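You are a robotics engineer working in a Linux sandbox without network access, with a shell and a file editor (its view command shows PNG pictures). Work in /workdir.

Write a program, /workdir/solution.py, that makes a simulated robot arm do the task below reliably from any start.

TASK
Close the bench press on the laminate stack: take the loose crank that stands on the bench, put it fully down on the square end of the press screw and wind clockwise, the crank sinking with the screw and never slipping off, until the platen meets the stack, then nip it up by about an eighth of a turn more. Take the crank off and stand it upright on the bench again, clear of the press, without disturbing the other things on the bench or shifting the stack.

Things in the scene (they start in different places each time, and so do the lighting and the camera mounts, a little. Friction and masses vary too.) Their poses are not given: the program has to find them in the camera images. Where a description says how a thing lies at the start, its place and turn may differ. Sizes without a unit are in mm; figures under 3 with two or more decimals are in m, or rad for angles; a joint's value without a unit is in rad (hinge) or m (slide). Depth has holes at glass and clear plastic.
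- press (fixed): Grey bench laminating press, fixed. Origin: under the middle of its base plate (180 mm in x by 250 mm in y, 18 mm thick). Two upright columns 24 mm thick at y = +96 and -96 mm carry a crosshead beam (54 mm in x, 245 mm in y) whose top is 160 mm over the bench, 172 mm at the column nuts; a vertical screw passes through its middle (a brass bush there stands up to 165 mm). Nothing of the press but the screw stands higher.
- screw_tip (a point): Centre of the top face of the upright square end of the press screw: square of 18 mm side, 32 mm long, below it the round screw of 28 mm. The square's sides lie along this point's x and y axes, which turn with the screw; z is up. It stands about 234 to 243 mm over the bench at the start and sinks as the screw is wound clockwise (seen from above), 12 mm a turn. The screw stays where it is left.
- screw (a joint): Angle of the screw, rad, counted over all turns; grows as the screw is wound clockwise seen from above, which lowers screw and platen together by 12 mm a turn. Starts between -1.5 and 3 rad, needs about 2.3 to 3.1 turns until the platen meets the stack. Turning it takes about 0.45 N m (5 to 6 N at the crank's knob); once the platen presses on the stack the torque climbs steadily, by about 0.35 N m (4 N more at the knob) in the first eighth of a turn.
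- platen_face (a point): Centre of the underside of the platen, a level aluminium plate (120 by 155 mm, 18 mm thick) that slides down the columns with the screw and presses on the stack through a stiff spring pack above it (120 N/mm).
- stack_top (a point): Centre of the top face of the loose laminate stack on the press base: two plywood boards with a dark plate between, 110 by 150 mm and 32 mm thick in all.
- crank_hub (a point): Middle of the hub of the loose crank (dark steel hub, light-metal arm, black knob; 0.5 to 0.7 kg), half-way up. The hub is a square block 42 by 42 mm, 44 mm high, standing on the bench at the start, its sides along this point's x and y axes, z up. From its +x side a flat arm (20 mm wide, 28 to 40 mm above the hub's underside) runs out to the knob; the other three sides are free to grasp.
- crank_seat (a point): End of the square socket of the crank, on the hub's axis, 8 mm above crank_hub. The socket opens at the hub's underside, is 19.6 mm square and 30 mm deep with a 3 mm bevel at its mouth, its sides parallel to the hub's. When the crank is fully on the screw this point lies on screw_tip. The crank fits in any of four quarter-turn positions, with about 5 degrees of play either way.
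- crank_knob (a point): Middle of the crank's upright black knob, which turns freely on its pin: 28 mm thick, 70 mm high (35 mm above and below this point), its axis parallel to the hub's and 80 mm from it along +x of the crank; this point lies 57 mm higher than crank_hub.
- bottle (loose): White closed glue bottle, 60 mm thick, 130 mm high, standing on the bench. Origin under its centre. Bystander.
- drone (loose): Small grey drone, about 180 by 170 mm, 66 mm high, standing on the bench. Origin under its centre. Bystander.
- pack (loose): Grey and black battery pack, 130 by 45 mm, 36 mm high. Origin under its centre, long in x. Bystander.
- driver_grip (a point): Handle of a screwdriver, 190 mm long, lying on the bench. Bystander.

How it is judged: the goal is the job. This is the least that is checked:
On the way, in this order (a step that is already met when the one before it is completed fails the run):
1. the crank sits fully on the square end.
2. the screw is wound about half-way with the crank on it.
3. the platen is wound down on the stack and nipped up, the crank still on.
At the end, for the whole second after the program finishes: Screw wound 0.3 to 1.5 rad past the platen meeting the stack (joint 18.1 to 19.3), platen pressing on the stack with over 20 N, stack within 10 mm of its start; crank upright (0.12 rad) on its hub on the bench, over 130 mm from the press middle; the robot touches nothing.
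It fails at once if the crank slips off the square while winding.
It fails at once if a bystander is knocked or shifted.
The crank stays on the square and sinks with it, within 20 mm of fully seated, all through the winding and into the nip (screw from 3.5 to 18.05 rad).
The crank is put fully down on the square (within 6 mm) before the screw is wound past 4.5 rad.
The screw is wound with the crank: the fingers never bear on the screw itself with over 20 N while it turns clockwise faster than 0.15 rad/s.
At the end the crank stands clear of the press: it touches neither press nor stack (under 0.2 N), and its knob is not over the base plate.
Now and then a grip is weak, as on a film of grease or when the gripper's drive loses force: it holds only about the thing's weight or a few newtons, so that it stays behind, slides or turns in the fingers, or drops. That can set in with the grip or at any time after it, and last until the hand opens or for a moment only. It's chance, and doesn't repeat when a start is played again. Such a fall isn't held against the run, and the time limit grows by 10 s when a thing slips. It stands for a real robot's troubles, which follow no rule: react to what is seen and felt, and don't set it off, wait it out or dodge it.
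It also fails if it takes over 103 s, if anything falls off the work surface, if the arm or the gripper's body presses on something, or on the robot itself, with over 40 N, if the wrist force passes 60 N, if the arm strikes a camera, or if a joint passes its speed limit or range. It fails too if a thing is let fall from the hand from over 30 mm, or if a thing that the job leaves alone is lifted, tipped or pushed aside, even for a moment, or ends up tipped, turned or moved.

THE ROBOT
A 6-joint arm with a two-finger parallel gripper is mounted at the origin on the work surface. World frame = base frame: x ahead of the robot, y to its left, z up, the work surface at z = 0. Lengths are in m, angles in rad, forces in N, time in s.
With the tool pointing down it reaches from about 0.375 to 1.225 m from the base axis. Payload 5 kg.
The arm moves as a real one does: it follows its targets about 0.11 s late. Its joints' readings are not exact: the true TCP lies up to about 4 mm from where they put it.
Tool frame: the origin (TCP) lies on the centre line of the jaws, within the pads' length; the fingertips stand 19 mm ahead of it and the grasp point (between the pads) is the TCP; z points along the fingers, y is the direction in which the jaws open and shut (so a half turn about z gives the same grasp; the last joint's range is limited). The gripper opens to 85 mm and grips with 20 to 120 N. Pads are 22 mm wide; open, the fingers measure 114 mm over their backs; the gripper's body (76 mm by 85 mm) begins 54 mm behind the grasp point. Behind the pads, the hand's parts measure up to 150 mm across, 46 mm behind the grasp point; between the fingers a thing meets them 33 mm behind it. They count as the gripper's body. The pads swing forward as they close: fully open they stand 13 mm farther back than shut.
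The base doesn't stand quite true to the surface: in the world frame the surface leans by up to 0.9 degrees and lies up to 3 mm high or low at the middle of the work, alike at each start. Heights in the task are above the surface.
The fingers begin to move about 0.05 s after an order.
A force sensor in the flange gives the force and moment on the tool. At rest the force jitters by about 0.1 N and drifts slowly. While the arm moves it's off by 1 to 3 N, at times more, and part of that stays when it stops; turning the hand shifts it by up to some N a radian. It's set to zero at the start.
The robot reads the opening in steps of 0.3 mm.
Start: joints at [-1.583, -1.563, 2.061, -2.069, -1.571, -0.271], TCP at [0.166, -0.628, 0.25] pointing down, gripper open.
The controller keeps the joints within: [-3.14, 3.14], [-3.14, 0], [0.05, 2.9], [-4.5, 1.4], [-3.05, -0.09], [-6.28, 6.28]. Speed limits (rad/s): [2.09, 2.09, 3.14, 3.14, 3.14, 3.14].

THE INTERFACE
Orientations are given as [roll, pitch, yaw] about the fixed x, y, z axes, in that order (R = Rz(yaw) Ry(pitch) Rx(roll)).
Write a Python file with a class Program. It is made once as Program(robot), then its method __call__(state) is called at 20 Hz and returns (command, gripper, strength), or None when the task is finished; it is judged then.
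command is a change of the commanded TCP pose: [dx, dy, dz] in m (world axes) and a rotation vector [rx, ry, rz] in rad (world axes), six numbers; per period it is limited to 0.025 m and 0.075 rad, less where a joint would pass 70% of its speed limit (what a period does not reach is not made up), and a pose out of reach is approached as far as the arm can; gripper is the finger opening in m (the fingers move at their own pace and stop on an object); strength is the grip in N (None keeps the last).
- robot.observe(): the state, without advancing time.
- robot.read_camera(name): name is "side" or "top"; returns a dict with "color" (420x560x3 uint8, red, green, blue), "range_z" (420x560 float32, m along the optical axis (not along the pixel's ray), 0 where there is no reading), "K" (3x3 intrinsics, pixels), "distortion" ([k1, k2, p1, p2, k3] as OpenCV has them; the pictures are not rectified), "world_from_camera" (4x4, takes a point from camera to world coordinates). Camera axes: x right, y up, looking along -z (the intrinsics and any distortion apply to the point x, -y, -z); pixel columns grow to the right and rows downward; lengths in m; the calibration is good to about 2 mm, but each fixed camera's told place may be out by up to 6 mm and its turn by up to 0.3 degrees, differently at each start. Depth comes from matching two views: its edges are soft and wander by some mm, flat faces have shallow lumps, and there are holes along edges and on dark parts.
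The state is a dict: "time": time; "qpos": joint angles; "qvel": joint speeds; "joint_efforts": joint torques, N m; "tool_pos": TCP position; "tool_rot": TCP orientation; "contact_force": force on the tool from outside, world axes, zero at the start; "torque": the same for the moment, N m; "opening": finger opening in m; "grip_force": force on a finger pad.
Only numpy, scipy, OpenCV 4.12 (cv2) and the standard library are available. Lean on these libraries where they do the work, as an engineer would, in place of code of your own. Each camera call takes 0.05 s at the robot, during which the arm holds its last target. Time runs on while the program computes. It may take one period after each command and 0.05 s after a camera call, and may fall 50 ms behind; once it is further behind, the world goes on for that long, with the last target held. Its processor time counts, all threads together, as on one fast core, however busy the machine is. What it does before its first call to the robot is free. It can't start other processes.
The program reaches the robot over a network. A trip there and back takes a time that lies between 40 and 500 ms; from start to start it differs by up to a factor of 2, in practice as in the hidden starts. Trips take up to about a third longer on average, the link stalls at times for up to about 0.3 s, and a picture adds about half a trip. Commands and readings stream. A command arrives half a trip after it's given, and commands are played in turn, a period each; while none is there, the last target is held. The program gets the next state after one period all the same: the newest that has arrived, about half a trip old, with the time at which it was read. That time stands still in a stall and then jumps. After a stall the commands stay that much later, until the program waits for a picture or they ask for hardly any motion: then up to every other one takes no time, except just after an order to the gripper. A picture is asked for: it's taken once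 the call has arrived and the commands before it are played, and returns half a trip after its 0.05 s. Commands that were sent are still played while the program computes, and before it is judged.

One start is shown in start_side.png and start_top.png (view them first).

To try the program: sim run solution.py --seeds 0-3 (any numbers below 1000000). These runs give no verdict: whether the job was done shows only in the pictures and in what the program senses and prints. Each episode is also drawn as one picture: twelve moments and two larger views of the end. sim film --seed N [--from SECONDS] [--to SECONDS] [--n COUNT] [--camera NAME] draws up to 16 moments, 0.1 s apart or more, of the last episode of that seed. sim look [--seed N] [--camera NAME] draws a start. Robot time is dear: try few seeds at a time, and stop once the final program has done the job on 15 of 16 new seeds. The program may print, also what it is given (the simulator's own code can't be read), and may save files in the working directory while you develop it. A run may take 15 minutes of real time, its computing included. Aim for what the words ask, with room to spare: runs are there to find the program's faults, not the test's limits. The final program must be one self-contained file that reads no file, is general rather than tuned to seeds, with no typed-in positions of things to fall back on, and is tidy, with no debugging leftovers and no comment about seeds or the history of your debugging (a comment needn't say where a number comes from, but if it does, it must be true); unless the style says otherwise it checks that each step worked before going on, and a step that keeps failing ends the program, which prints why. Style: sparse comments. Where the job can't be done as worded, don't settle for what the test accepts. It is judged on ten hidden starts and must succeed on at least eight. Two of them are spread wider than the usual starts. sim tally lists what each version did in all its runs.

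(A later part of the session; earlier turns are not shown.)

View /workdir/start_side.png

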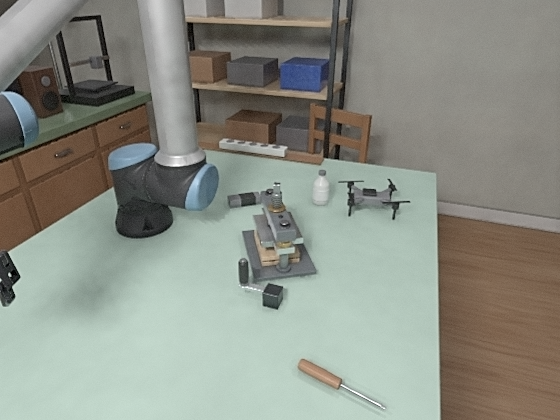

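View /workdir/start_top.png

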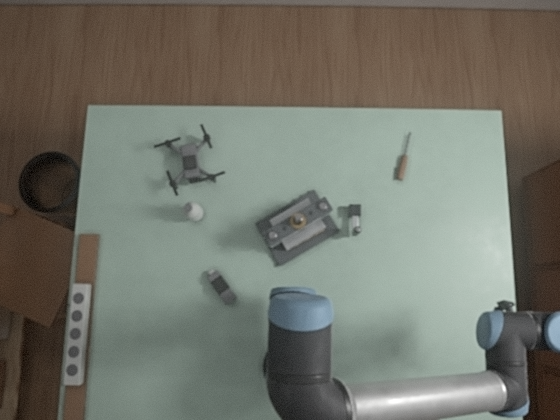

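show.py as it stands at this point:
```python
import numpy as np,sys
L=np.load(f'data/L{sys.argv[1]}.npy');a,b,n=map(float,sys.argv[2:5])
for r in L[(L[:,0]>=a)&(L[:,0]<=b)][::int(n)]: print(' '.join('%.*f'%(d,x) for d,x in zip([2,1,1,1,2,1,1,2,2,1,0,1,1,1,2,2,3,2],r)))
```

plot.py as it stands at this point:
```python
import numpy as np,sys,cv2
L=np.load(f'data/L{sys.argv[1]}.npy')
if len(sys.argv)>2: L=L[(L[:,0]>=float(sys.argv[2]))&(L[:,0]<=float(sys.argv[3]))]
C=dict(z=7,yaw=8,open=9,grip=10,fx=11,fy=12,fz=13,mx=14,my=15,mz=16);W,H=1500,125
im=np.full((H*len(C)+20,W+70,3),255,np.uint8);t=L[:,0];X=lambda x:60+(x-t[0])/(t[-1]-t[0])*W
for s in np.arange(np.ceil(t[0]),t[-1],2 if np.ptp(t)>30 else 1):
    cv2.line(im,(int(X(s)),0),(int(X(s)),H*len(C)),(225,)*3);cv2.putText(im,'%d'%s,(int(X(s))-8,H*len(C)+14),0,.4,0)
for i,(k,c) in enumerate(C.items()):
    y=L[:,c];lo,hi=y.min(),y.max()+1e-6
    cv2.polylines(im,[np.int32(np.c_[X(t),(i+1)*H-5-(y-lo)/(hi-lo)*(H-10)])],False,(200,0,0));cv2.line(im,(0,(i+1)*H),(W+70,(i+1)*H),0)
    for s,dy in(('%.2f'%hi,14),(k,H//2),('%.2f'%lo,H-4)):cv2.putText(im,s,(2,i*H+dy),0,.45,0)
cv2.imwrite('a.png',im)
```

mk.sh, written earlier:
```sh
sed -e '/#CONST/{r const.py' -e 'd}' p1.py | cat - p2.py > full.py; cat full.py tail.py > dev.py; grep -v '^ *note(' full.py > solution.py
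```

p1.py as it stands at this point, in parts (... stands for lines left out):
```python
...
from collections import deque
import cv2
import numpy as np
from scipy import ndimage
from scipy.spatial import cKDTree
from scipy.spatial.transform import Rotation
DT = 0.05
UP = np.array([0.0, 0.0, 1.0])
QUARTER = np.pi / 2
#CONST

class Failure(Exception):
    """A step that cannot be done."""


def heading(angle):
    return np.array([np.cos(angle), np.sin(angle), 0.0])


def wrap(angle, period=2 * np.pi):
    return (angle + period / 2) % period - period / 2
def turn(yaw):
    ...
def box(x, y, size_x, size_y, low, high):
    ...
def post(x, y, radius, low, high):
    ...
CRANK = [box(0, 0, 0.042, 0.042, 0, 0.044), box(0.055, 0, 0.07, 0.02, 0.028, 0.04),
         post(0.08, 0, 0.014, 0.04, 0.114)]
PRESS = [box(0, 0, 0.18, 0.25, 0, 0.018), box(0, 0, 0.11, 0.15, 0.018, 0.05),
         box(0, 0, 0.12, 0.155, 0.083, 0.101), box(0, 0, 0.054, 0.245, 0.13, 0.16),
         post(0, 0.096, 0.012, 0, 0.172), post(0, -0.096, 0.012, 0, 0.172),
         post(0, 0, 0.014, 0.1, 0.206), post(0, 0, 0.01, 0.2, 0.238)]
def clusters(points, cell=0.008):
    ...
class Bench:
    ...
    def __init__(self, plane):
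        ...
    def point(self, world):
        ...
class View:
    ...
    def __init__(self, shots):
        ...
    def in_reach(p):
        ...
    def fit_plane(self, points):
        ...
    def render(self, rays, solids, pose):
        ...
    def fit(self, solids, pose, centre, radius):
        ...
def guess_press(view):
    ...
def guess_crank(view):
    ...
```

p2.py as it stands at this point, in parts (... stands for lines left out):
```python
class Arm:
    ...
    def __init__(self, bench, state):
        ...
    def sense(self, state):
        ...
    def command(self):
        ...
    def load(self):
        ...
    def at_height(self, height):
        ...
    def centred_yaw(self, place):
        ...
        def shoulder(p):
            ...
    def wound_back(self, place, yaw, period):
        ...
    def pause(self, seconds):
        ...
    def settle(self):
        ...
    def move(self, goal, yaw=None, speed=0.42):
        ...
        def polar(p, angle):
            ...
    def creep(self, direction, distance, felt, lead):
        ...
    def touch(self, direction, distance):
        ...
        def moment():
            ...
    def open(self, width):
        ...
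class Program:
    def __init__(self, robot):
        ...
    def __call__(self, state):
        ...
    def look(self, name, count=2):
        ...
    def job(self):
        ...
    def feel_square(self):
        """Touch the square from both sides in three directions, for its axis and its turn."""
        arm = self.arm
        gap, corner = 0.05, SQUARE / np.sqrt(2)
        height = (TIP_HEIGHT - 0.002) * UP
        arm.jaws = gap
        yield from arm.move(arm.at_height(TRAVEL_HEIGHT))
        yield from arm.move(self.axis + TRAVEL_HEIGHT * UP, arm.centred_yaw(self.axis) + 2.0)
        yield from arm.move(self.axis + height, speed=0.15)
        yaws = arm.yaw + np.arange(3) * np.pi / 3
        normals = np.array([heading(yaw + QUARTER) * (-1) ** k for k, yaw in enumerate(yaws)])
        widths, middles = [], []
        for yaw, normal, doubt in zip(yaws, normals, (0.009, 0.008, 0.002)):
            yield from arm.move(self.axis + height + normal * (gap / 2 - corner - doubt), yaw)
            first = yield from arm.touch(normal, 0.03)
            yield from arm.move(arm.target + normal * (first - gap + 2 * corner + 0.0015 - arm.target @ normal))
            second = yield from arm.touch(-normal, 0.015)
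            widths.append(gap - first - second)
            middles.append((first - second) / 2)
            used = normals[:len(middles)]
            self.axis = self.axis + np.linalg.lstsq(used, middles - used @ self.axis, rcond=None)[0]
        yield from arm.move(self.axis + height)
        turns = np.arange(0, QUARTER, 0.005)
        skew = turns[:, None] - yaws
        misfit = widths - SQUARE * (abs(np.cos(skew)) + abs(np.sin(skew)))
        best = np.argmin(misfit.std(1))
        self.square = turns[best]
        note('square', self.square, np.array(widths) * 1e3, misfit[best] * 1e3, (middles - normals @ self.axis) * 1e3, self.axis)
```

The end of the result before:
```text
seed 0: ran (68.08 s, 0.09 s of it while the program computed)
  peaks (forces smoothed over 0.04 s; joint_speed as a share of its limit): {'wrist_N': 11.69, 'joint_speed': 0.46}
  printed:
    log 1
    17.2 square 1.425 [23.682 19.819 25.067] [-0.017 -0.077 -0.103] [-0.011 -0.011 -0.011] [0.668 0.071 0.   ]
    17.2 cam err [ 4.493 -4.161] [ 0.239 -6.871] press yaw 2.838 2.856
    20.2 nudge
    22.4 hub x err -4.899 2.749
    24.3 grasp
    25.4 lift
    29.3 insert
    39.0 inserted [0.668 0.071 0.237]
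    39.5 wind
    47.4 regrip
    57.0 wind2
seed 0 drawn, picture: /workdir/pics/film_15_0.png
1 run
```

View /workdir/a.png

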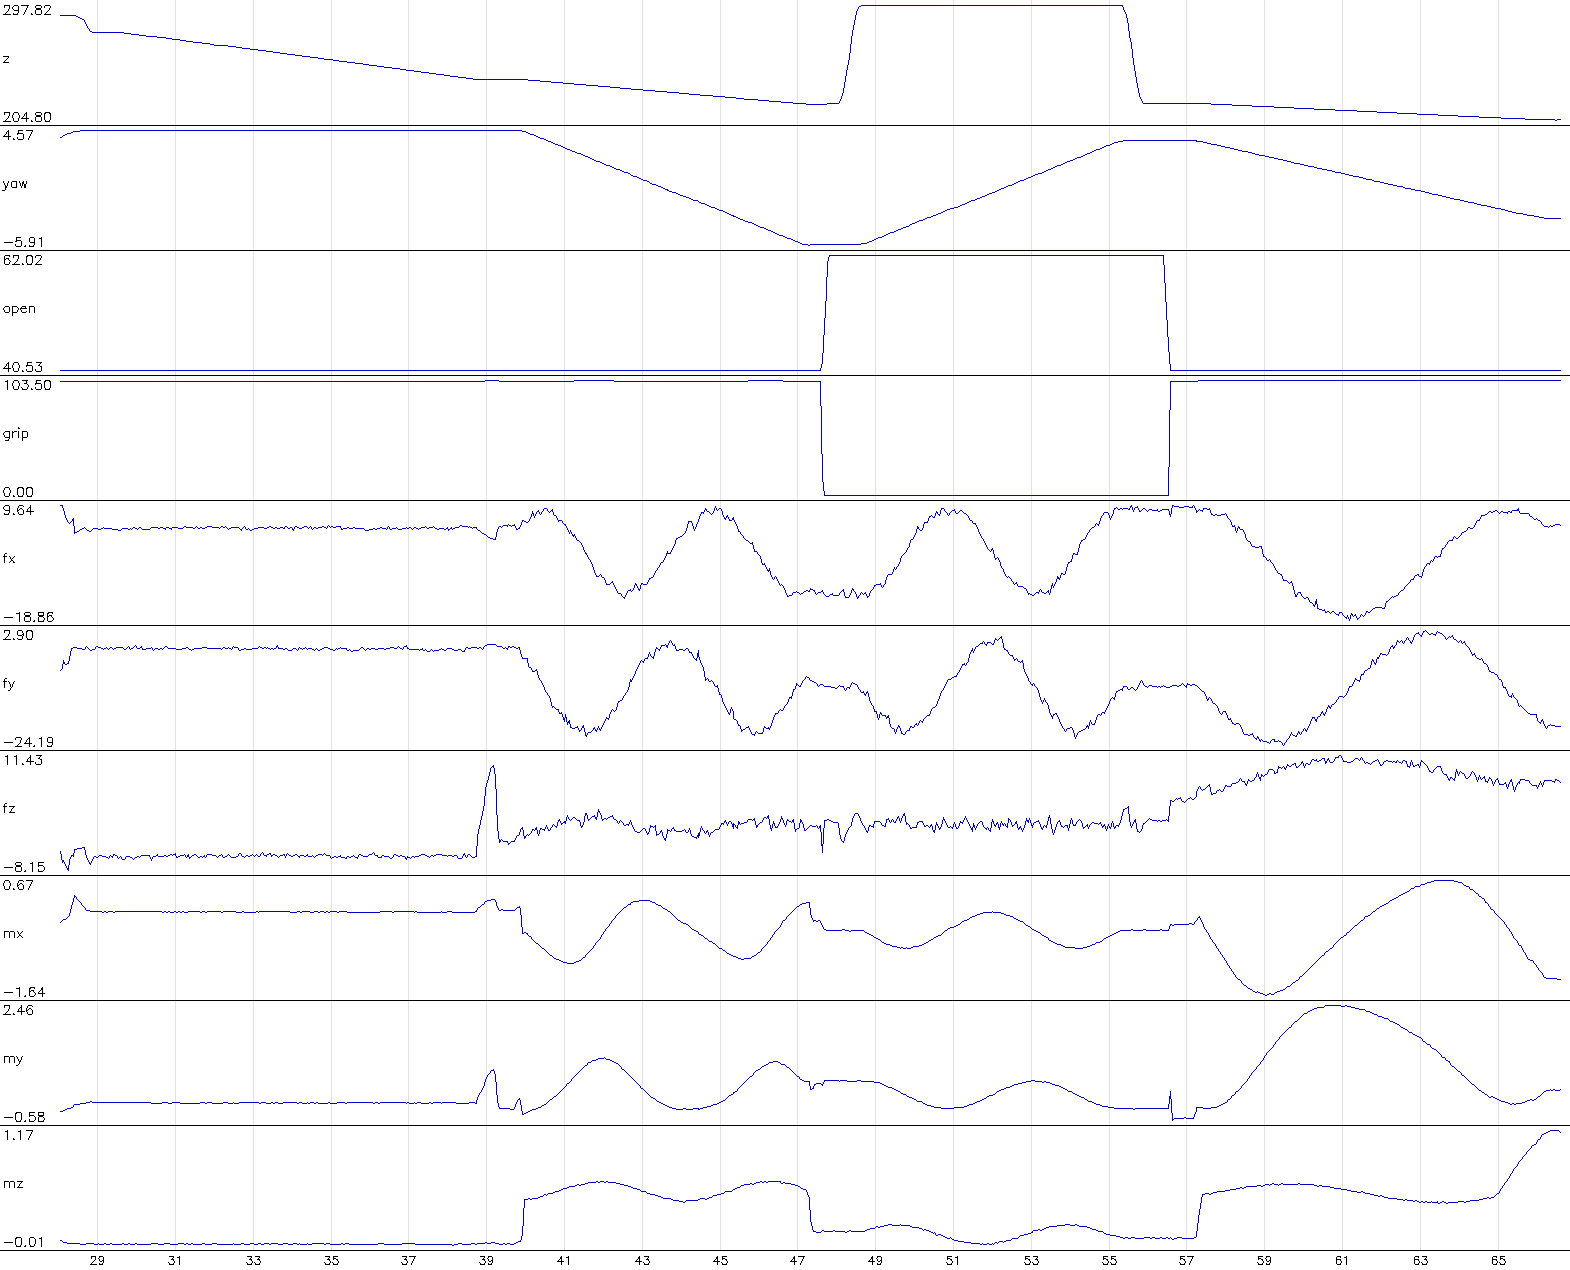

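```bash
cd /workdir; cat > const.py <<'E'

SQUARE = 0.018
TIP_HEIGHT = 0.2385
SINK_PER_RAD = 0.012 / (2 * np.pi)
NIP_ANGLE, NIP_TORQUE = np.pi / 4, 0.35
FREE_RUN, LONGEST_RUN = 2.0 * 2 * np.pi, 3.5 * 2 * np.pi
HUB = 0.042
SOCKET_DEPTH = 0.030
SOCKET_PLAY = 0.09

HOLD_HEIGHT = 0.030     # TCP over the hub's underside
TRAVEL_HEIGHT = 0.31    # TCP height at which fingers and crank clear the screw
HUB_OPENING = 0.066
GRIP = 110
PAD_WIDTH = 0.022
WRIST_RANGE = 6.15
SHOULDER_OFFSET = 0.174
SIDE_STIFFNESS = 1200   # N m at the flange per m that a finger is pushed aside
E
python3 - <<'E'
s=open('p2.py').read()
s=s[:s.index('class Program')].replace('0.174','SHOULDER_OFFSET')
open('p2.py','w').write(s)
s=open('p1.py').read()
s=s.replace('''def heading(''','''class Slip(Exception):
    """The crank is not held as it should be."""


def heading(''')
s+='''

def find_press(view, guess):
    if guess is None:
        return None
    pose, match = view.fit(PRESS, guess, [0, 0, 0.12], 0.16)
    return pose if match > 0.6 else None


def find_crank(view):
    fits = [view.fit(CRANK, guess, [0.035, 0, 0.05], 0.09) for guess in guess_crank(view)]
    pose, match = max(fits, key=lambda fit: fit[1], default=(None, 0))
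    return pose if match > 0.6 else None


def free_spot(view, crank, press):
    """A roomy place on the bench near the press, the crank's own place counting as empty."""
    cell, corner = 0.01, np.array([0.0, -1.2])
    grid = corner + cell * (np.dstack(np.mgrid[:120, :240]) + 0.5)
    cells = ((view.points[:, :2] - corner) / cell).astype(int)
    empty = np.zeros(grid.shape[:2], bool)
    empty[tuple(cells[abs(view.points[:, 2]) < 0.008].T)] = True
    empty = ndimage.binary_closing(empty)
    empty[tuple(cells[view.points[:, 2] > 0.013].T)] = False
    empty |= np.linalg.norm(grid - crank[:2] - 0.04 * heading(crank[2])[:2], axis=2) < 0.08
    room = ndimage.distance_transform_edt(empty) * cell
    reach = np.linalg.norm(grid, axis=2)
    worth = 10 * np.minimum(room, 0.17) - np.linalg.norm(grid - press[:2], axis=2)
    worth[(reach < 0.45) | (reach > 0.85)] = -np.inf
    return grid.reshape(-1, 2)[worth.argmax()]
'''
open('p1.py','w').write(s)
E
cat > p3.py <<'E'
class Program:
    def __init__(self, robot):
        self.robot = robot
        self.arm = None
        self.steps = self.job()

    def __call__(self, state):
        if self.arm:
            self.arm.sense(state)
        try:
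            next(self.steps)
        except StopIteration:
            return None
        except Failure as why:
            print("Stopped:", why)
            return None
        return self.arm.command()

    def job(self):
        crank = self.survey()
        yield from self.feel_square()
        try:
            yield from self.pick(crank)
            yield from self.mount()
            yield from self.wind()
            yield from self.dismount()
            yield from self.put_down()
        except Slip as e:
            note('SLIP', e)
            yield from self.arm.pause(1)
            self.look('side', 1)
            self.arm.jaws = .085
        crank = yield from self.look_for_crank()
        note('end', crank, self.spot)

    def look(self, name, count):
        return View([self.robot.read_camera(name) for _ in range(count)])

    def survey(self):
        top, side = self.look("top", 2), self.look("side", 1)
        self.press, crank = find_press(top, guess_press(top)), find_crank(top)
        second = find_press(side, self.press)
        self.axis = np.r_[(self.press + second)[:2] / 2, 0]
        self.spot = free_spot(top, crank, self.press)
        self.arm = Arm(Bench((top.bench.plane + side.bench.plane) / 2), self.robot.observe())
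        self.parking = self.arm.at_height(TRAVEL_HEIGHT)
        return crank

    def place_of(self, seen):
        """A place seen by the top camera, corrected by where the screw was felt."""
        return self.axis + np.r_[seen[:2] - self.press[:2], 0]

    def look_for_crank(self):
        arm = self.arm
        yield from arm.move(arm.at_height(TRAVEL_HEIGHT))
        yield from arm.move(self.parking, arm.yaw + arm.centred_yaw(self.parking) - arm.centred_yaw(arm.target))
        return find_crank(self.look("top", 2))

    def feel_square(self):
        """Touch the square from both sides in three directions, for its axis and its turn."""
        arm = self.arm
        gap, corner = 0.052, SQUARE / np.sqrt(2)
        height = (TIP_HEIGHT - 0.002) * UP
        arm.jaws = gap
        yield from arm.move(self.axis + TRAVEL_HEIGHT * UP, arm.centred_yaw(self.axis) + 2.0)
        yield from arm.move(self.axis + height, speed=0.2)
        yaws = arm.yaw + np.arange(3) * np.pi / 3
        normals = np.array([heading(yaw + QUARTER) * (-1) ** k for k, yaw in enumerate(yaws)])
        widths, middles = [], []
        for yaw, normal, doubt in zip(yaws, normals, (0.010, 0.010, 0.002)):
            yield from arm.move(self.axis + height + normal * (gap / 2 - corner - doubt), yaw)
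            first = yield from arm.touch(normal, 0.03)
            yield from arm.move(arm.target + normal * (first - gap + 2 * corner + 0.001 - arm.target @ normal))
            second = yield from arm.touch(-normal, 0.015)
            yield from arm.move(arm.target + 0.006 * normal)
            widths.append(gap - first - second)
            middles.append((first - second) / 2)
            used = normals[:len(middles)]
            self.axis = self.axis + np.linalg.lstsq(used, middles - used @ self.axis, rcond=None)[0]
        turns = np.arange(0, QUARTER, 0.005)
        skew = turns[:, None] - yaws
        misfit = widths - SQUARE * (abs(np.cos(skew)) + abs(np.sin(skew)))
        best = np.argmin(misfit.std(1))
        self.square = turns[best]
        note('square', self.square, misfit[best] * 1e3, (middles - normals @ self.axis)[0] * 1e3, 'top err', (self.press - self.axis)[:2] * 1e3)

    def holding(self):
        return abs(self.arm.opening - HUB) < 0.0025 and self.arm.grip_force > GRIP / 2

    def grip(self):
        arm = self.arm
        arm.jaws, arm.strength = HUB - 0.01, GRIP
        end = arm.time + 1.5
        while arm.time < end and not self.holding():
            yield
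        yield from arm.pause(0.1)
        return self.holding()

    def carry(self, motion):
        for _ in motion:
            yield
            if not self.holding():
                raise Slip("the grip gave way")

    def pick(self, crank):
        arm = self.arm
        hub, ahead = self.place_of(crank), heading(crank[2])
        reach = (HUB + PAD_WIDTH) / 2
        yield from arm.move(arm.at_height(TRAVEL_HEIGHT))
        arm.jaws = 0.02
        yield from arm.move(hub - (reach + 0.013) * ahead + TRAVEL_HEIGHT * UP, arm.wound_back(hub, crank[2], np.pi))
        yield from arm.move(arm.at_height(HOLD_HEIGHT + 0.005))
        c = yield from arm.touch(ahead, 0.028)
        note('hub x err', (c + reach - hub @ ahead) * 1e3)
        yield from arm.pause(0.15)
        hub = arm.at_height(0) + reach * ahead
        yield from arm.move(arm.target - 0.004 * ahead)
        yield from arm.open(HUB_OPENING + 0.004)
        yield from arm.move(hub + HOLD_HEIGHT * UP)
        yield from arm.settle()
        self.empty = arm.load()[2]
        if not (yield from self.grip()):
            raise Slip("no firm grip on the hub")
        yield from self.lift(0.012)

    def lift(self, rise):
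        arm = self.arm
        yield from self.carry(arm.move(arm.target + rise * UP, speed=0.05))
        yield from self.carry(arm.settle())
        note('weight', self.empty - arm.load()[2])
        if self.empty - arm.load()[2] < 3.5:
            raise Slip("the crank stayed behind")

    def mount(self):
        arm = self.arm
        yield from self.carry(arm.move(arm.at_height(TRAVEL_HEIGHT)))
        yield from self.carry(arm.move(self.axis + TRAVEL_HEIGHT * UP, arm.wound_back(self.axis, self.square, QUARTER)))
        self.look('side', 1)
        mouth = TIP_HEIGHT + HOLD_HEIGHT
        yield from self.carry(arm.move(arm.at_height(mouth + 0.008)))
        yield from self.carry(arm.settle())
        rest = arm.load()[2]
        note('insert')
        felt = yield from arm.creep(-UP, SOCKET_DEPTH + 0.018, lambda: arm.wrench[2] - rest > 9, 0.002)
        note('inserted', felt, arm.position[2] * 1e3)
        arm.target = arm.at_height(arm.position[2])
        if arm.position[2] > mouth - 0.02:
            raise Slip("the crank does not go on")
        yield from arm.settle()

    def regrip(self, yaw):
        arm = self.arm
        hold = self.axis + arm.target[2] * UP
        yield from arm.open(HUB_OPENING)
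        if abs(yaw - arm.yaw) > QUARTER:
            yield from arm.move(hold + 0.08 * UP)
            yield from arm.move(arm.target, yaw)
        yield from arm.move(hold, yaw)
        yield from arm.settle()
        self.empty = arm.load()[2]
        if not (yield from self.grip()):
            raise Slip("no firm grip on the hub")

    def wind(self):
        arm = self.arm
        zero_yaw, last_yaw = arm.yaw, arm.centred_yaw(self.axis) - WRIST_RANGE
        terms, torques, excess = [], [], deque([0.0] * 3, maxlen=3)
        taken_up, rate = arm.yaw - 0.3, 0.0
        while True:
            wound = zero_yaw - arm.true_yaw
            if not self.holding():
                raise Slip('winding')
            if arm.fresh and arm.true_yaw < taken_up:
                term = [1, np.cos(arm.true_yaw), np.sin(arm.true_yaw)]
                if wound < FREE_RUN:
                    terms.append(term)
                    torques.append(arm.wrench[5])
                else:
                    excess.append(arm.wrench[5] - term @ np.linalg.lstsq(terms, torques, rcond=None)[0])
            to_go = NIP_ANGLE * (1 - np.median(excess) / NIP_TORQUE)
            if to_go < 0.04:
                break
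            if wound > LONGEST_RUN:
                raise Failure("the platen never met the stack")
            if arm.true_yaw - last_yaw < 0.03:
                note('regrip', wound)
                yield from arm.move(arm.target, arm.yaw + SOCKET_PLAY)
                yield from self.regrip(arm.yaw + 3 * np.pi)
                zero_yaw += 3 * np.pi
                taken_up, rate = arm.yaw - 0.3, 0.0
                continue
            room = max(0.0, arm.yaw - max(last_yaw, arm.true_yaw - to_go))
            rate = min(1.45, rate + 0.3, room / DT, np.sqrt(10 * room))
            arm.yaw -= rate * DT
            give = np.clip(2e-6 * (arm.wrench[2] - self.empty - 2), -2e-5, 5e-5)
            arm.target = arm.target + (give - rate * DT * SINK_PER_RAD) * UP
            yield
        note('nipped', zero_yaw - arm.yaw, np.median(excess), 'screw', 18.585 + wrap(self.press[2] - arm.yaw - SOCKET_PLAY - 18.585, QUARTER), arm.position[2] * 1e3)
        yield from arm.pause(0.15)
        yield from arm.move(arm.target, arm.yaw + SOCKET_PLAY)

    def dismount(self):
        arm = self.arm
        yield from arm.settle()
        yield from self.lift(0.012)
        yield from self.carry(arm.move(arm.target + 0.025 * UP, speed=0.08))

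    def put_down(self):
        arm = self.arm
        spot = self.place_of(self.spot)
        yield from self.carry(arm.move(arm.target + 0.03 * UP))
        centre = arm.centred_yaw(spot)
        yield from self.carry(arm.move(spot + arm.target[2] * UP, np.clip(arm.yaw, centre - 6, centre + 6)))
        yield from self.carry(arm.move(arm.at_height(HOLD_HEIGHT + 0.008)))
        yield from arm.settle()
        rest = arm.load()[2]
        felt = yield from arm.creep(-UP, 0.018, lambda: arm.wrench[2] - rest > 3, 0.0015)
        note('down', felt, arm.position[2] * 1e3)
        arm.target = arm.at_height(arm.position[2])
        yield from arm.open(HUB_OPENING)
E
sed -i 's/cat - p2.py/cat - p2.py p3.py/' mk.sh
cat >> tail.py <<'E'
    def look(s, name, count):
        import pickle
        shots = [s.robot.read_camera(name) for _ in range(count)]
        s.nl = getattr(s, 'nl', -1) + 1; a = s.arm
        pickle.dump((shots, a and (a.target, a.yaw, s.axis)), open('/workdir/data/P%d_%d.pkl' % (s.k, s.nl), 'wb'))
        return View(shots)
E
sh mk.sh; sim run dev.py --seeds 1-4
```

```text
seed 1: ran (67.14 s, 0.07 s of it while the program computed)
  peaks (forces smoothed over 0.04 s; joint_speed as a share of its limit): {'wrist_N': 12.95, 'joint_speed': 0.61}
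  printed:
    log 3
    16.0 square 0.21 [ 0.008  0.048 -0.081] 0.018 top err [-2.764  8.255]
    20.3 hub x err -4.237
    23.4 weight 6.368
    26.7 insert
    33.9 inserted True 236.152
    42.4 regrip 11.244
    55.2 nipped 15.778 0.342 screw 18.547 206.795
    57.0 weight 6.749
    61.4 down True 33.166
    65.3 end [ 0.782 -0.123  4.908] [ 0.785 -0.125]
seed 2: ran (72.53 s, 0.07 s of it while the program computed)
  peaks (forces smoothed over 0.04 s; joint_speed as a share of its limit): {'wrist_N': 24.42, 'joint_speed': 0.46}
  printed:
    log 2
    16.8 square 0.85 [0.076 0.119 0.091] -0.011 top err [ 8.506 -2.28 ]
    21.9 hub x err -0.759
    25.2 weight 5.965
    29.5 insert
    35.9 inserted True 242.104
    45.6 regrip 11.914
    60.9 nipped 19.789 0.347 screw 18.665 205.515
    62.6 weight 6.491
    67.6 down True 31.46
    70.6 end [ 0.424 -0.234  4.708] [ 0.425 -0.235]
seed 3: ran (69.99 s, 0.13 s of it while the program computed)
  peaks (forces smoothed over 0.04 s; joint_speed as a share of its limit): {'wrist_N': 15.77, 'joint_speed': 0.6}
  printed:
    log 5
    17.2 square 0.1 [ 0.024  0.09  -0.019] -0.003 top err [ 1.612 -6.248]
    21.9 hub x err -1.455
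    25.2 weight 6.26
    28.2 insert
    35.0 inserted True 238.442
    43.7 regrip 11.432
    57.3 nipped 17.045 0.343 screw 18.622 207.26
    59.1 weight 6.421
    63.5 down True 33.381
    67.9 end [0.787 0.053 0.417] [0.785 0.055]
seed 4: ran (33.82 s, 0.13 s of it while the program computed)
  peaks (forces smoothed over 0.04 s; joint_speed as a share of its limit): {'wrist_N': 20.66, 'joint_speed': 0.44}
  printed:
    log 4
    16.0 square 0.07 [ 0.09  -0.035  0.044] -0.014 top err [-4.521 -4.378]
    21.1 hub x err 0.354
    24.2 weight 8.59
    27.7 insert
    28.1 inserted True 276.512
    28.1 SLIP the crank does not go on
    32.0 end None [0.505 0.175]
seed 1 drawn, picture: /workdir/pics/film_19_1.png
seed 2 drawn, picture: /workdir/pics/film_19_2.png
seed 3 drawn, picture: /workdir/pics/film_19_3.png
seed 4 drawn, picture: /workdir/pics/film_19_4.png
4 run
```

```bash
cd /workdir; python3 show.py 4 23.2 29 2; python3 - <<'E'
import pickle,cv2,numpy as np
ims=[pickle.load(open(f'data/P{k}.pkl','rb'))[0][0]['color'][60:330,190:400,::-1] for k in('4_2','4_3','4_4','3_2')]
cv2.imwrite('a.png',cv2.resize(np.hstack(ims),None,fx=2.2,fy=2.2,interpolation=cv2.INTER_CUBIC))
E
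```

View /workdir/a.png

View /workdir/pics/film_19_2.png

```text
23.21 515.3 294.4 30.0 4.18 515.3 294.4 30.00 4.18 55.8 0 -0.5 4.6 -0.1 0.15 0.03 -0.003 -3.95
23.31 515.3 294.4 30.0 4.18 515.4 294.5 30.06 4.18 41.3 71 -17.4 -1.0 46.5 -1.12 4.98 -0.059 -3.95
23.40 515.3 294.4 30.0 4.18 515.8 294.6 30.45 4.18 40.8 111 -1.6 4.1 8.7 0.24 0.51 0.010 -3.95
23.51 515.3 294.4 32.4 4.18 515.8 294.6 30.45 4.18 40.8 111 -1.3 4.4 8.6 0.24 0.50 0.019 -3.95
23.61 515.3 294.4 37.2 4.18 515.8 294.6 30.45 4.18 40.8 111 -1.5 4.2 8.9 0.23 0.50 0.017 -3.95
23.70 515.3 294.4 41.2 4.18 515.6 294.5 30.60 4.18 40.8 111 0.2 4.6 -5.1 0.22 -0.12 0.010 -3.95
23.81 515.3 294.4 42.0 4.18 514.8 294.3 32.74 4.18 40.8 111 -0.6 3.3 -6.5 0.18 0.03 0.002 -3.95
23.90 515.3 294.4 42.0 4.18 514.9 294.3 36.65 4.18 40.8 111 0.0 4.1 -6.5 0.20 0.02 0.002 -3.95
24.00 515.3 294.4 42.0 4.18 515.0 294.4 40.24 4.18 40.8 111 -0.7 4.1 -5.7 0.19 0.02 0.008 -3.95
24.11 515.3 294.4 42.0 4.18 515.0 294.4 41.51 4.18 41.3 55 -0.5 4.1 -4.9 0.13 0.06 0.009 -3.95
24.21 515.3 294.4 42.0 4.18 514.9 294.3 41.62 4.18 40.3 118 -0.9 3.7 -6.2 0.18 0.02 0.006 -3.95
24.30 515.3 294.4 50.8 4.18 514.9 294.3 41.64 4.18 40.3 118 -0.9 4.1 -6.2 0.18 0.02 0.001 -3.95
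24.39 515.3 294.4 71.5 4.18 514.9 294.3 41.64 4.18 40.3 118 -0.8 3.8 -6.6 0.18 0.01 0.009 -3.95
24.51 515.3 294.4 103.8 4.18 514.7 294.3 43.21 4.18 40.3 118 -0.8 4.7 -8.7 0.19 0.03 0.007 -3.95
24.61 515.3 294.4 145.1 4.18 514.5 294.2 52.97 4.18 40.3 118 -0.7 5.3 -9.9 0.19 0.02 0.009 -3.95
24.70 515.3 294.4 186.3 4.18 514.6 294.2 71.79 4.18 40.3 118 0.2 5.8 -9.6 0.18 0.02 0.008 -3.95
24.80 515.3 294.4 227.5 4.18 514.9 294.3 103.41 4.18 40.3 118 -0.3 4.1 -7.6 0.20 0.03 0.000 -3.95
24.91 515.3 294.4 265.8 4.18 515.5 294.5 146.15 4.18 40.3 118 -1.2 3.0 -7.6 0.19 -0.01 0.001 -3.95
25.01 515.3 294.4 292.3 4.18 515.7 294.5 187.25 4.18 40.3 118 -1.2 1.3 -6.4 0.19 0.00 0.009 -3.95
25.11 515.3 294.4 307.1 4.18 515.8 294.6 228.30 4.18 40.3 118 -0.1 2.0 -5.2 0.19 0.01 0.006 -3.95
25.21 517.1 292.5 310.0 4.18 515.9 294.6 264.74 4.18 40.3 118 0.7 6.3 -3.1 0.18 0.01 0.004 -3.95
25.31 525.7 283.0 310.0 4.21 515.7 294.6 290.75 4.18 40.3 118 -0.6 4.5 -4.1 0.17 0.01 0.001 -3.95
25.41 540.9 265.1 310.0 4.24 515.7 294.3 305.05 4.18 40.3 118 -1.4 5.6 -4.0 0.29 0.12 0.007 -3.95
25.49 561.7 238.1 310.0 4.30 517.6 291.9 308.78 4.19 40.3 118 -2.9 5.5 -5.8 0.46 0.27 -0.005 -3.96
25.61 582.5 207.3 310.0 4.35 527.3 280.9 309.45 4.21 40.3 118 -1.8 6.0 -6.4 0.50 0.27 -0.005 -4.01
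25.70 601.7 174.9 310.0 4.41 541.0 264.5 309.39 4.24 40.3 118 -1.8 5.2 -6.2 0.57 0.25 -0.008 -4.07
25.81 619.0 140.9 310.0 4.47 562.6 236.4 309.48 4.30 40.3 118 -1.3 4.4 -6.2 0.34 0.03 0.001 -4.18
25.89 634.4 105.5 310.0 4.52 579.7 211.2 309.47 4.35 40.3 118 1.0 2.3 -4.7 0.26 -0.01 0.005 -4.27
26.01 647.8 68.7 310.0 4.58 602.1 173.6 309.45 4.41 40.3 118 -1.0 3.5 -3.8 0.23 -0.03 0.007 -4.40
26.10 659.0 30.7 310.0 4.64 618.0 142.4 309.44 4.46 40.3 118 -0.9 2.7 -5.1 0.23 -0.05 -0.001 -4.51
26.21 667.9 -8.3 310.0 4.70 634.7 104.1 309.43 4.53 40.3 118 -2.5 2.5 -6.6 0.21 -0.04 -0.001 -4.63
26.30 673.3 -39.7 310.0 4.74 646.9 70.4 309.42 4.58 40.3 118 -1.2 2.9 -6.4 0.20 -0.05 -0.011 -4.73
26.41 675.9 -59.9 310.0 4.77 659.1 29.3 309.41 4.64 40.3 118 -1.4 1.9 -7.2 0.19 -0.06 -0.001 -4.86
26.51 676.9 -68.6 310.0 4.78 667.6 -8.2 309.49 4.70 40.3 118 -1.5 0.9 -4.4 -0.16 -0.11 -0.002 -4.96
26.86 676.9 -68.6 301.6 4.78 676.5 -67.8 309.31 4.78 40.3 118 -0.1 0.8 -5.8 0.02 0.03 -0.005 -5.13
26.97 676.9 -68.6 290.5 4.78 676.6 -68.4 309.32 4.78 40.3 118 -0.4 1.5 -6.4 0.12 0.04 -0.004 -5.13
27.07 676.9 -68.6 279.3 4.78 676.7 -68.5 307.97 4.78 40.3 118 -0.5 2.0 -3.8 0.13 0.04 -0.008 -5.13
27.15 676.9 -68.6 276.5 4.78 676.8 -68.6 301.84 4.78 40.3 118 -1.0 2.3 -4.7 0.13 0.02 -0.014 -5.13
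27.26 676.9 -68.6 276.5 4.78 676.6 -68.5 290.29 4.78 40.3 118 -0.5 1.1 -4.7 0.12 0.03 -0.005 -5.13
27.37 676.9 -68.6 276.5 4.78 676.4 -68.4 279.61 4.78 40.3 118 -0.1 2.2 -7.8 0.14 0.04 -0.003 -5.13
27.44 676.9 -68.6 276.5 4.78 676.5 -68.5 276.84 4.78 40.3 120 -1.8 1.1 5.6 0.09 0.41 -0.018 -5.13
27.57 676.9 -68.6 276.5 4.78 677.0 -68.7 276.85 4.78 40.3 120 -2.5 0.9 4.9 0.05 0.60 -0.019 -5.13
27.67 676.9 -68.6 276.2 4.78 677.0 -68.7 276.84 4.78 40.3 120 -1.9 1.3 4.6 0.00 0.51 -0.011 -5.13
27.76 676.9 -68.6 275.5 4.78 677.0 -68.7 276.84 4.78 40.3 120 -2.4 0.6 4.5 0.01 0.53 -0.022 -5.13
27.86 676.9 -68.6 274.8 4.78 677.0 -68.7 276.85 4.78 40.3 120 -2.0 1.2 4.8 -0.00 0.54 -0.022 -5.13
27.96 676.9 -68.6 274.4 4.78 677.2 -68.8 276.70 4.78 40.3 120 -3.1 1.1 9.6 0.00 0.78 -0.029 -5.13
28.07 676.9 -68.6 276.5 4.78 677.4 -68.9 276.51 4.78 40.3 121 -4.4 1.6 15.6 0.04 1.20 -0.044 -5.13
28.15 676.9 -68.6 276.5 4.78 677.6 -68.9 276.37 4.78 40.3 121 -5.6 2.2 19.5 0.07 1.52 -0.051 -5.13
28.27 676.9 -68.6 276.5 4.78 677.8 -69.0 276.32 4.78 40.3 121 -1.7 0.7 15.1 -0.26 0.54 -0.022 -5.13
28.36 676.9 -68.6 276.5 4.78 677.3 -68.8 276.73 4.78 40.3 120 0.6 -0.5 3.3 -0.33 -0.25 0.006 -5.13
28.47 676.9 -68.6 276.5 4.78 677.2 -68.8 276.83 4.78 40.3 120 1.0 -0.4 2.5 -0.35 -0.40 0.005 -5.13
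28.57 676.9 -68.6 276.5 4.78 677.1 -68.8 276.85 4.78 40.3 120 0.9 -0.8 2.4 -0.36 -0.44 0.013 -5.13
28.67 676.9 -68.6 276.5 4.78 677.1 -68.8 276.84 4.78 40.3 120 0.9 -0.8 2.2 -0.36 -0.44 0.008 -5.13
28.76 676.9 -68.6 276.5 4.78 677.1 -68.8 276.84 4.78 40.3 120 1.4 -0.4 1.8 -0.37 -0.45 0.011 -5.13
28.86 676.9 -68.6 276.5 4.78 677.1 -68.8 276.84 4.78 40.3 120 1.2 -0.7 2.3 -0.37 -0.45 0.011 -5.13
28.96 676.9 -68.6 276.5 4.78 677.1 -68.8 276.84 4.78 40.3 120 1.1 -0.8 2.2 -0.37 -0.45 0.005 -5.13
```

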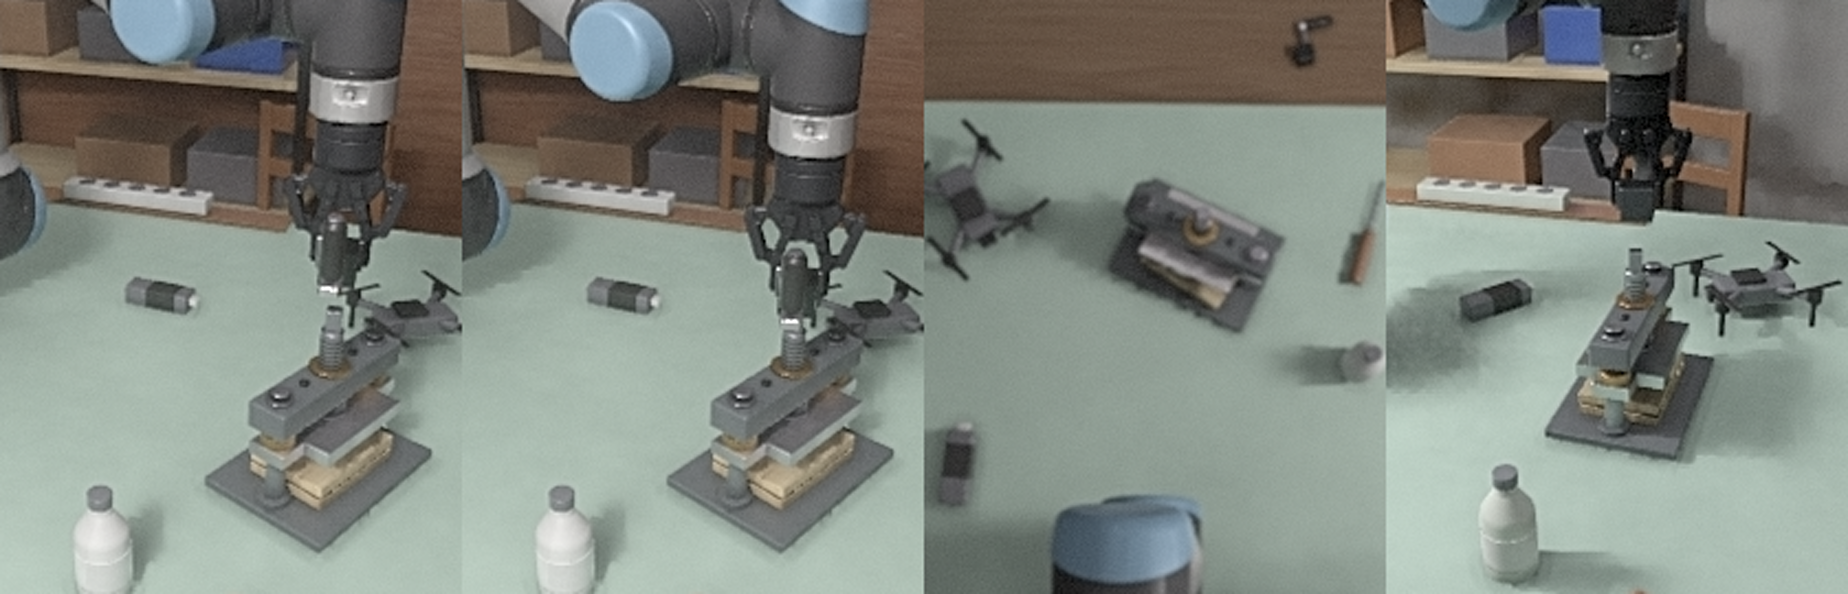

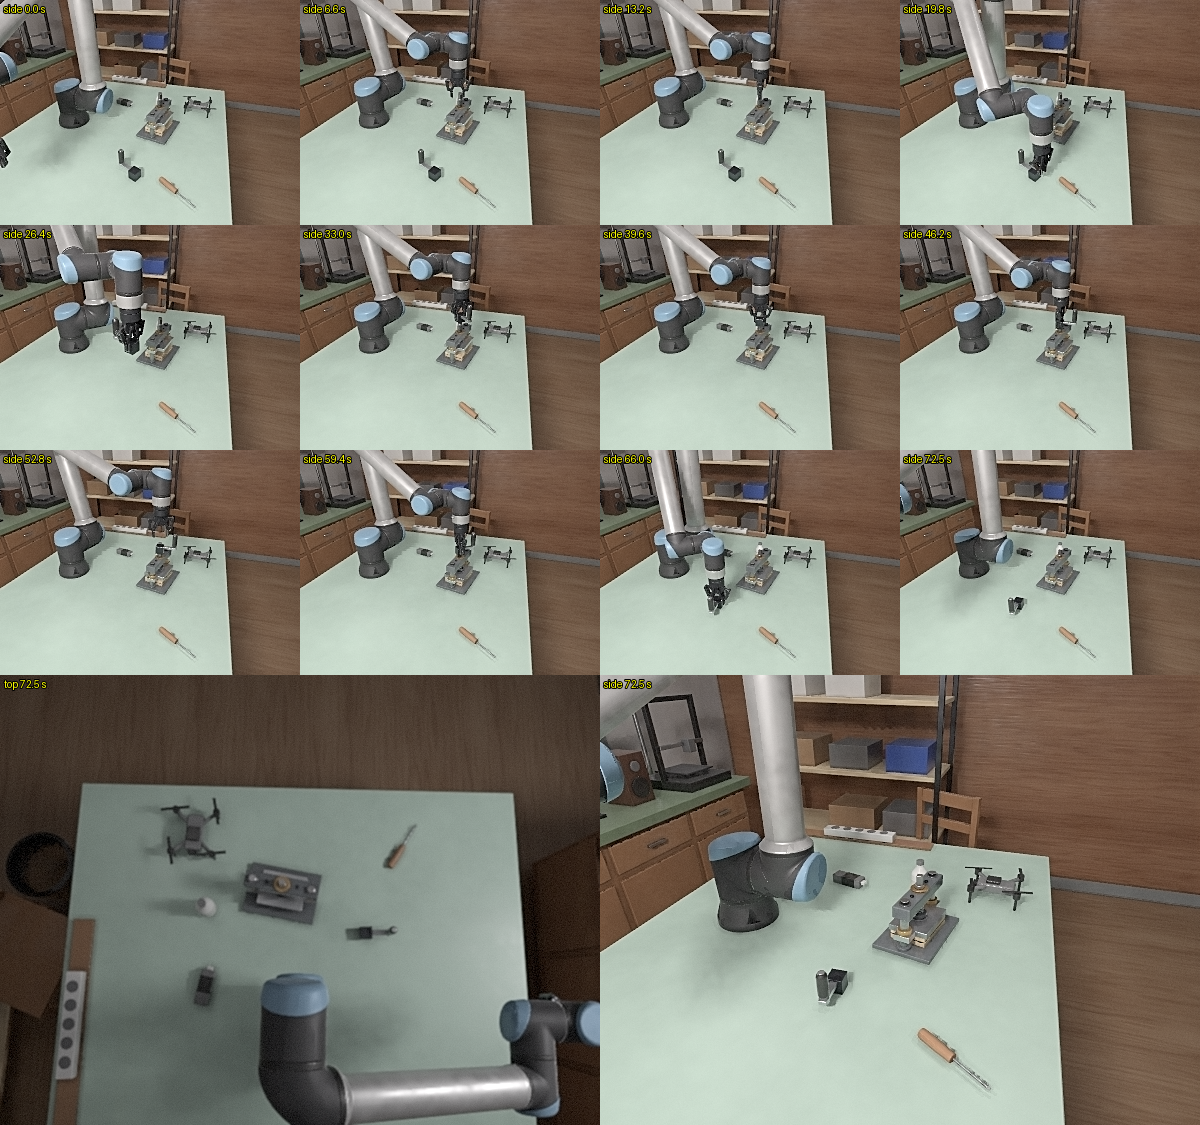

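```bash
cd /workdir; python3 - <<'E'
import numpy as np
for k in(2,3,5):
    L=np.load(f'data/L{k}.npy');m=L[:,10]>50
    print(k,' '.join('%.0f:%.1f/%.1f'%(r[0],r[10],r[9]) for r in L[m][::14]))
E
python3 plot.py 2
```

View /workdir/a.png

```text
2 24:111.9/40.8 25:111.4/40.8 26:111.5/40.8 26:111.4/40.8 27:111.4/40.8 28:111.4/40.8 29:111.4/40.8 29:111.4/40.8 30:111.4/40.8 31:111.4/40.8 32:111.4/40.8 32:111.4/40.8 33:111.4/40.8 34:111.4/40.8 34:111.4/40.8 35:111.4/40.8 36:111.4/40.8 36:112.6/40.8 37:112.5/40.8 38:112.3/40.8 39:112.4/40.8 39:112.5/40.8 40:112.3/40.8 41:112.2/40.8 41:112.1/40.8 42:112.1/40.8 43:112.1/40.8 43:112.3/40.8 44:112.3/40.8 45:112.2/40.8 45:112.1/40.8 55:111.1/40.8 56:112.2/40.8 56:112.5/40.8 57:112.6/40.8 58:112.1/40.8 59:111.7/40.8 59:111.4/40.8 60:111.0/40.8 61:111.9/40.8 61:111.5/40.8 62:110.9/40.8 63:110.9/40.8 63:110.9/40.8 64:111.0/40.8 65:111.0/40.8 66:110.9/40.8 66:110.9/40.8 67:110.9/40.8 68:113.3/40.8
3 22:111.3/40.8 23:111.2/40.8 24:111.1/40.8 25:111.1/40.8 25:111.1/40.8 26:111.1/40.8 27:111.1/40.8 28:111.1/40.8 28:111.1/40.8 29:111.1/40.8 30:111.2/40.8 30:111.1/40.8 31:111.2/40.8 32:111.2/40.8 33:111.2/40.8 33:111.2/40.8 34:111.9/40.8 35:111.6/40.8 35:111.5/40.8 36:111.5/40.8 37:111.4/40.8 37:111.2/40.8 38:111.2/40.8 39:111.3/40.8 40:111.6/40.8 40:111.5/40.8 41:111.5/40.8 42:111.4/40.8 42:111.1/40.8 52:110.0/40.8 52:109.7/40.8 53:109.6/40.8 54:109.6/40.8 55:109.3/40.8 55:109.3/40.8 56:110.8/40.8 57:110.8/40.8 57:110.8/40.8 58:110.9/40.8 59:110.8/40.8 59:110.9/40.8 60:110.9/40.8 61:110.9/40.8 62:69.3/41.3
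5 24:111.0/40.8 25:111.4/40.5 26:111.4/40.5 26:111.4/40.5 27:111.3/40.5 28:111.4/40.5 29:111.4/40.5 29:111.4/40.5 30:111.5/40.5 31:111.5/40.5 32:111.6/40.5 32:111.6/40.5 33:111.6/40.5 34:111.5/40.5 34:111.6/40.5 35:112.9/40.5 36:112.5/40.5 36:113.2/40.8 37:113.1/40.5 38:112.9/40.5 39:112.7/40.5 39:112.2/40.5 40:112.3/40.5 41:112.6/40.5 41:112.7/40.5 42:112.7/40.5 43:112.6/40.5 43:112.4/40.5 53:110.9/40.5 54:112.2/40.5 54:112.4/40.5 55:112.5/40.5 56:112.0/40.5 57:111.6/40.5 57:111.4/40.5 58:111.0/40.5 59:111.4/40.5 59:111.5/40.5 60:111.6/40.5 61:111.6/40.5 61:111.6/40.5 62:111.6/40.5 63:111.6/40.5 64:111.8/40.5
```

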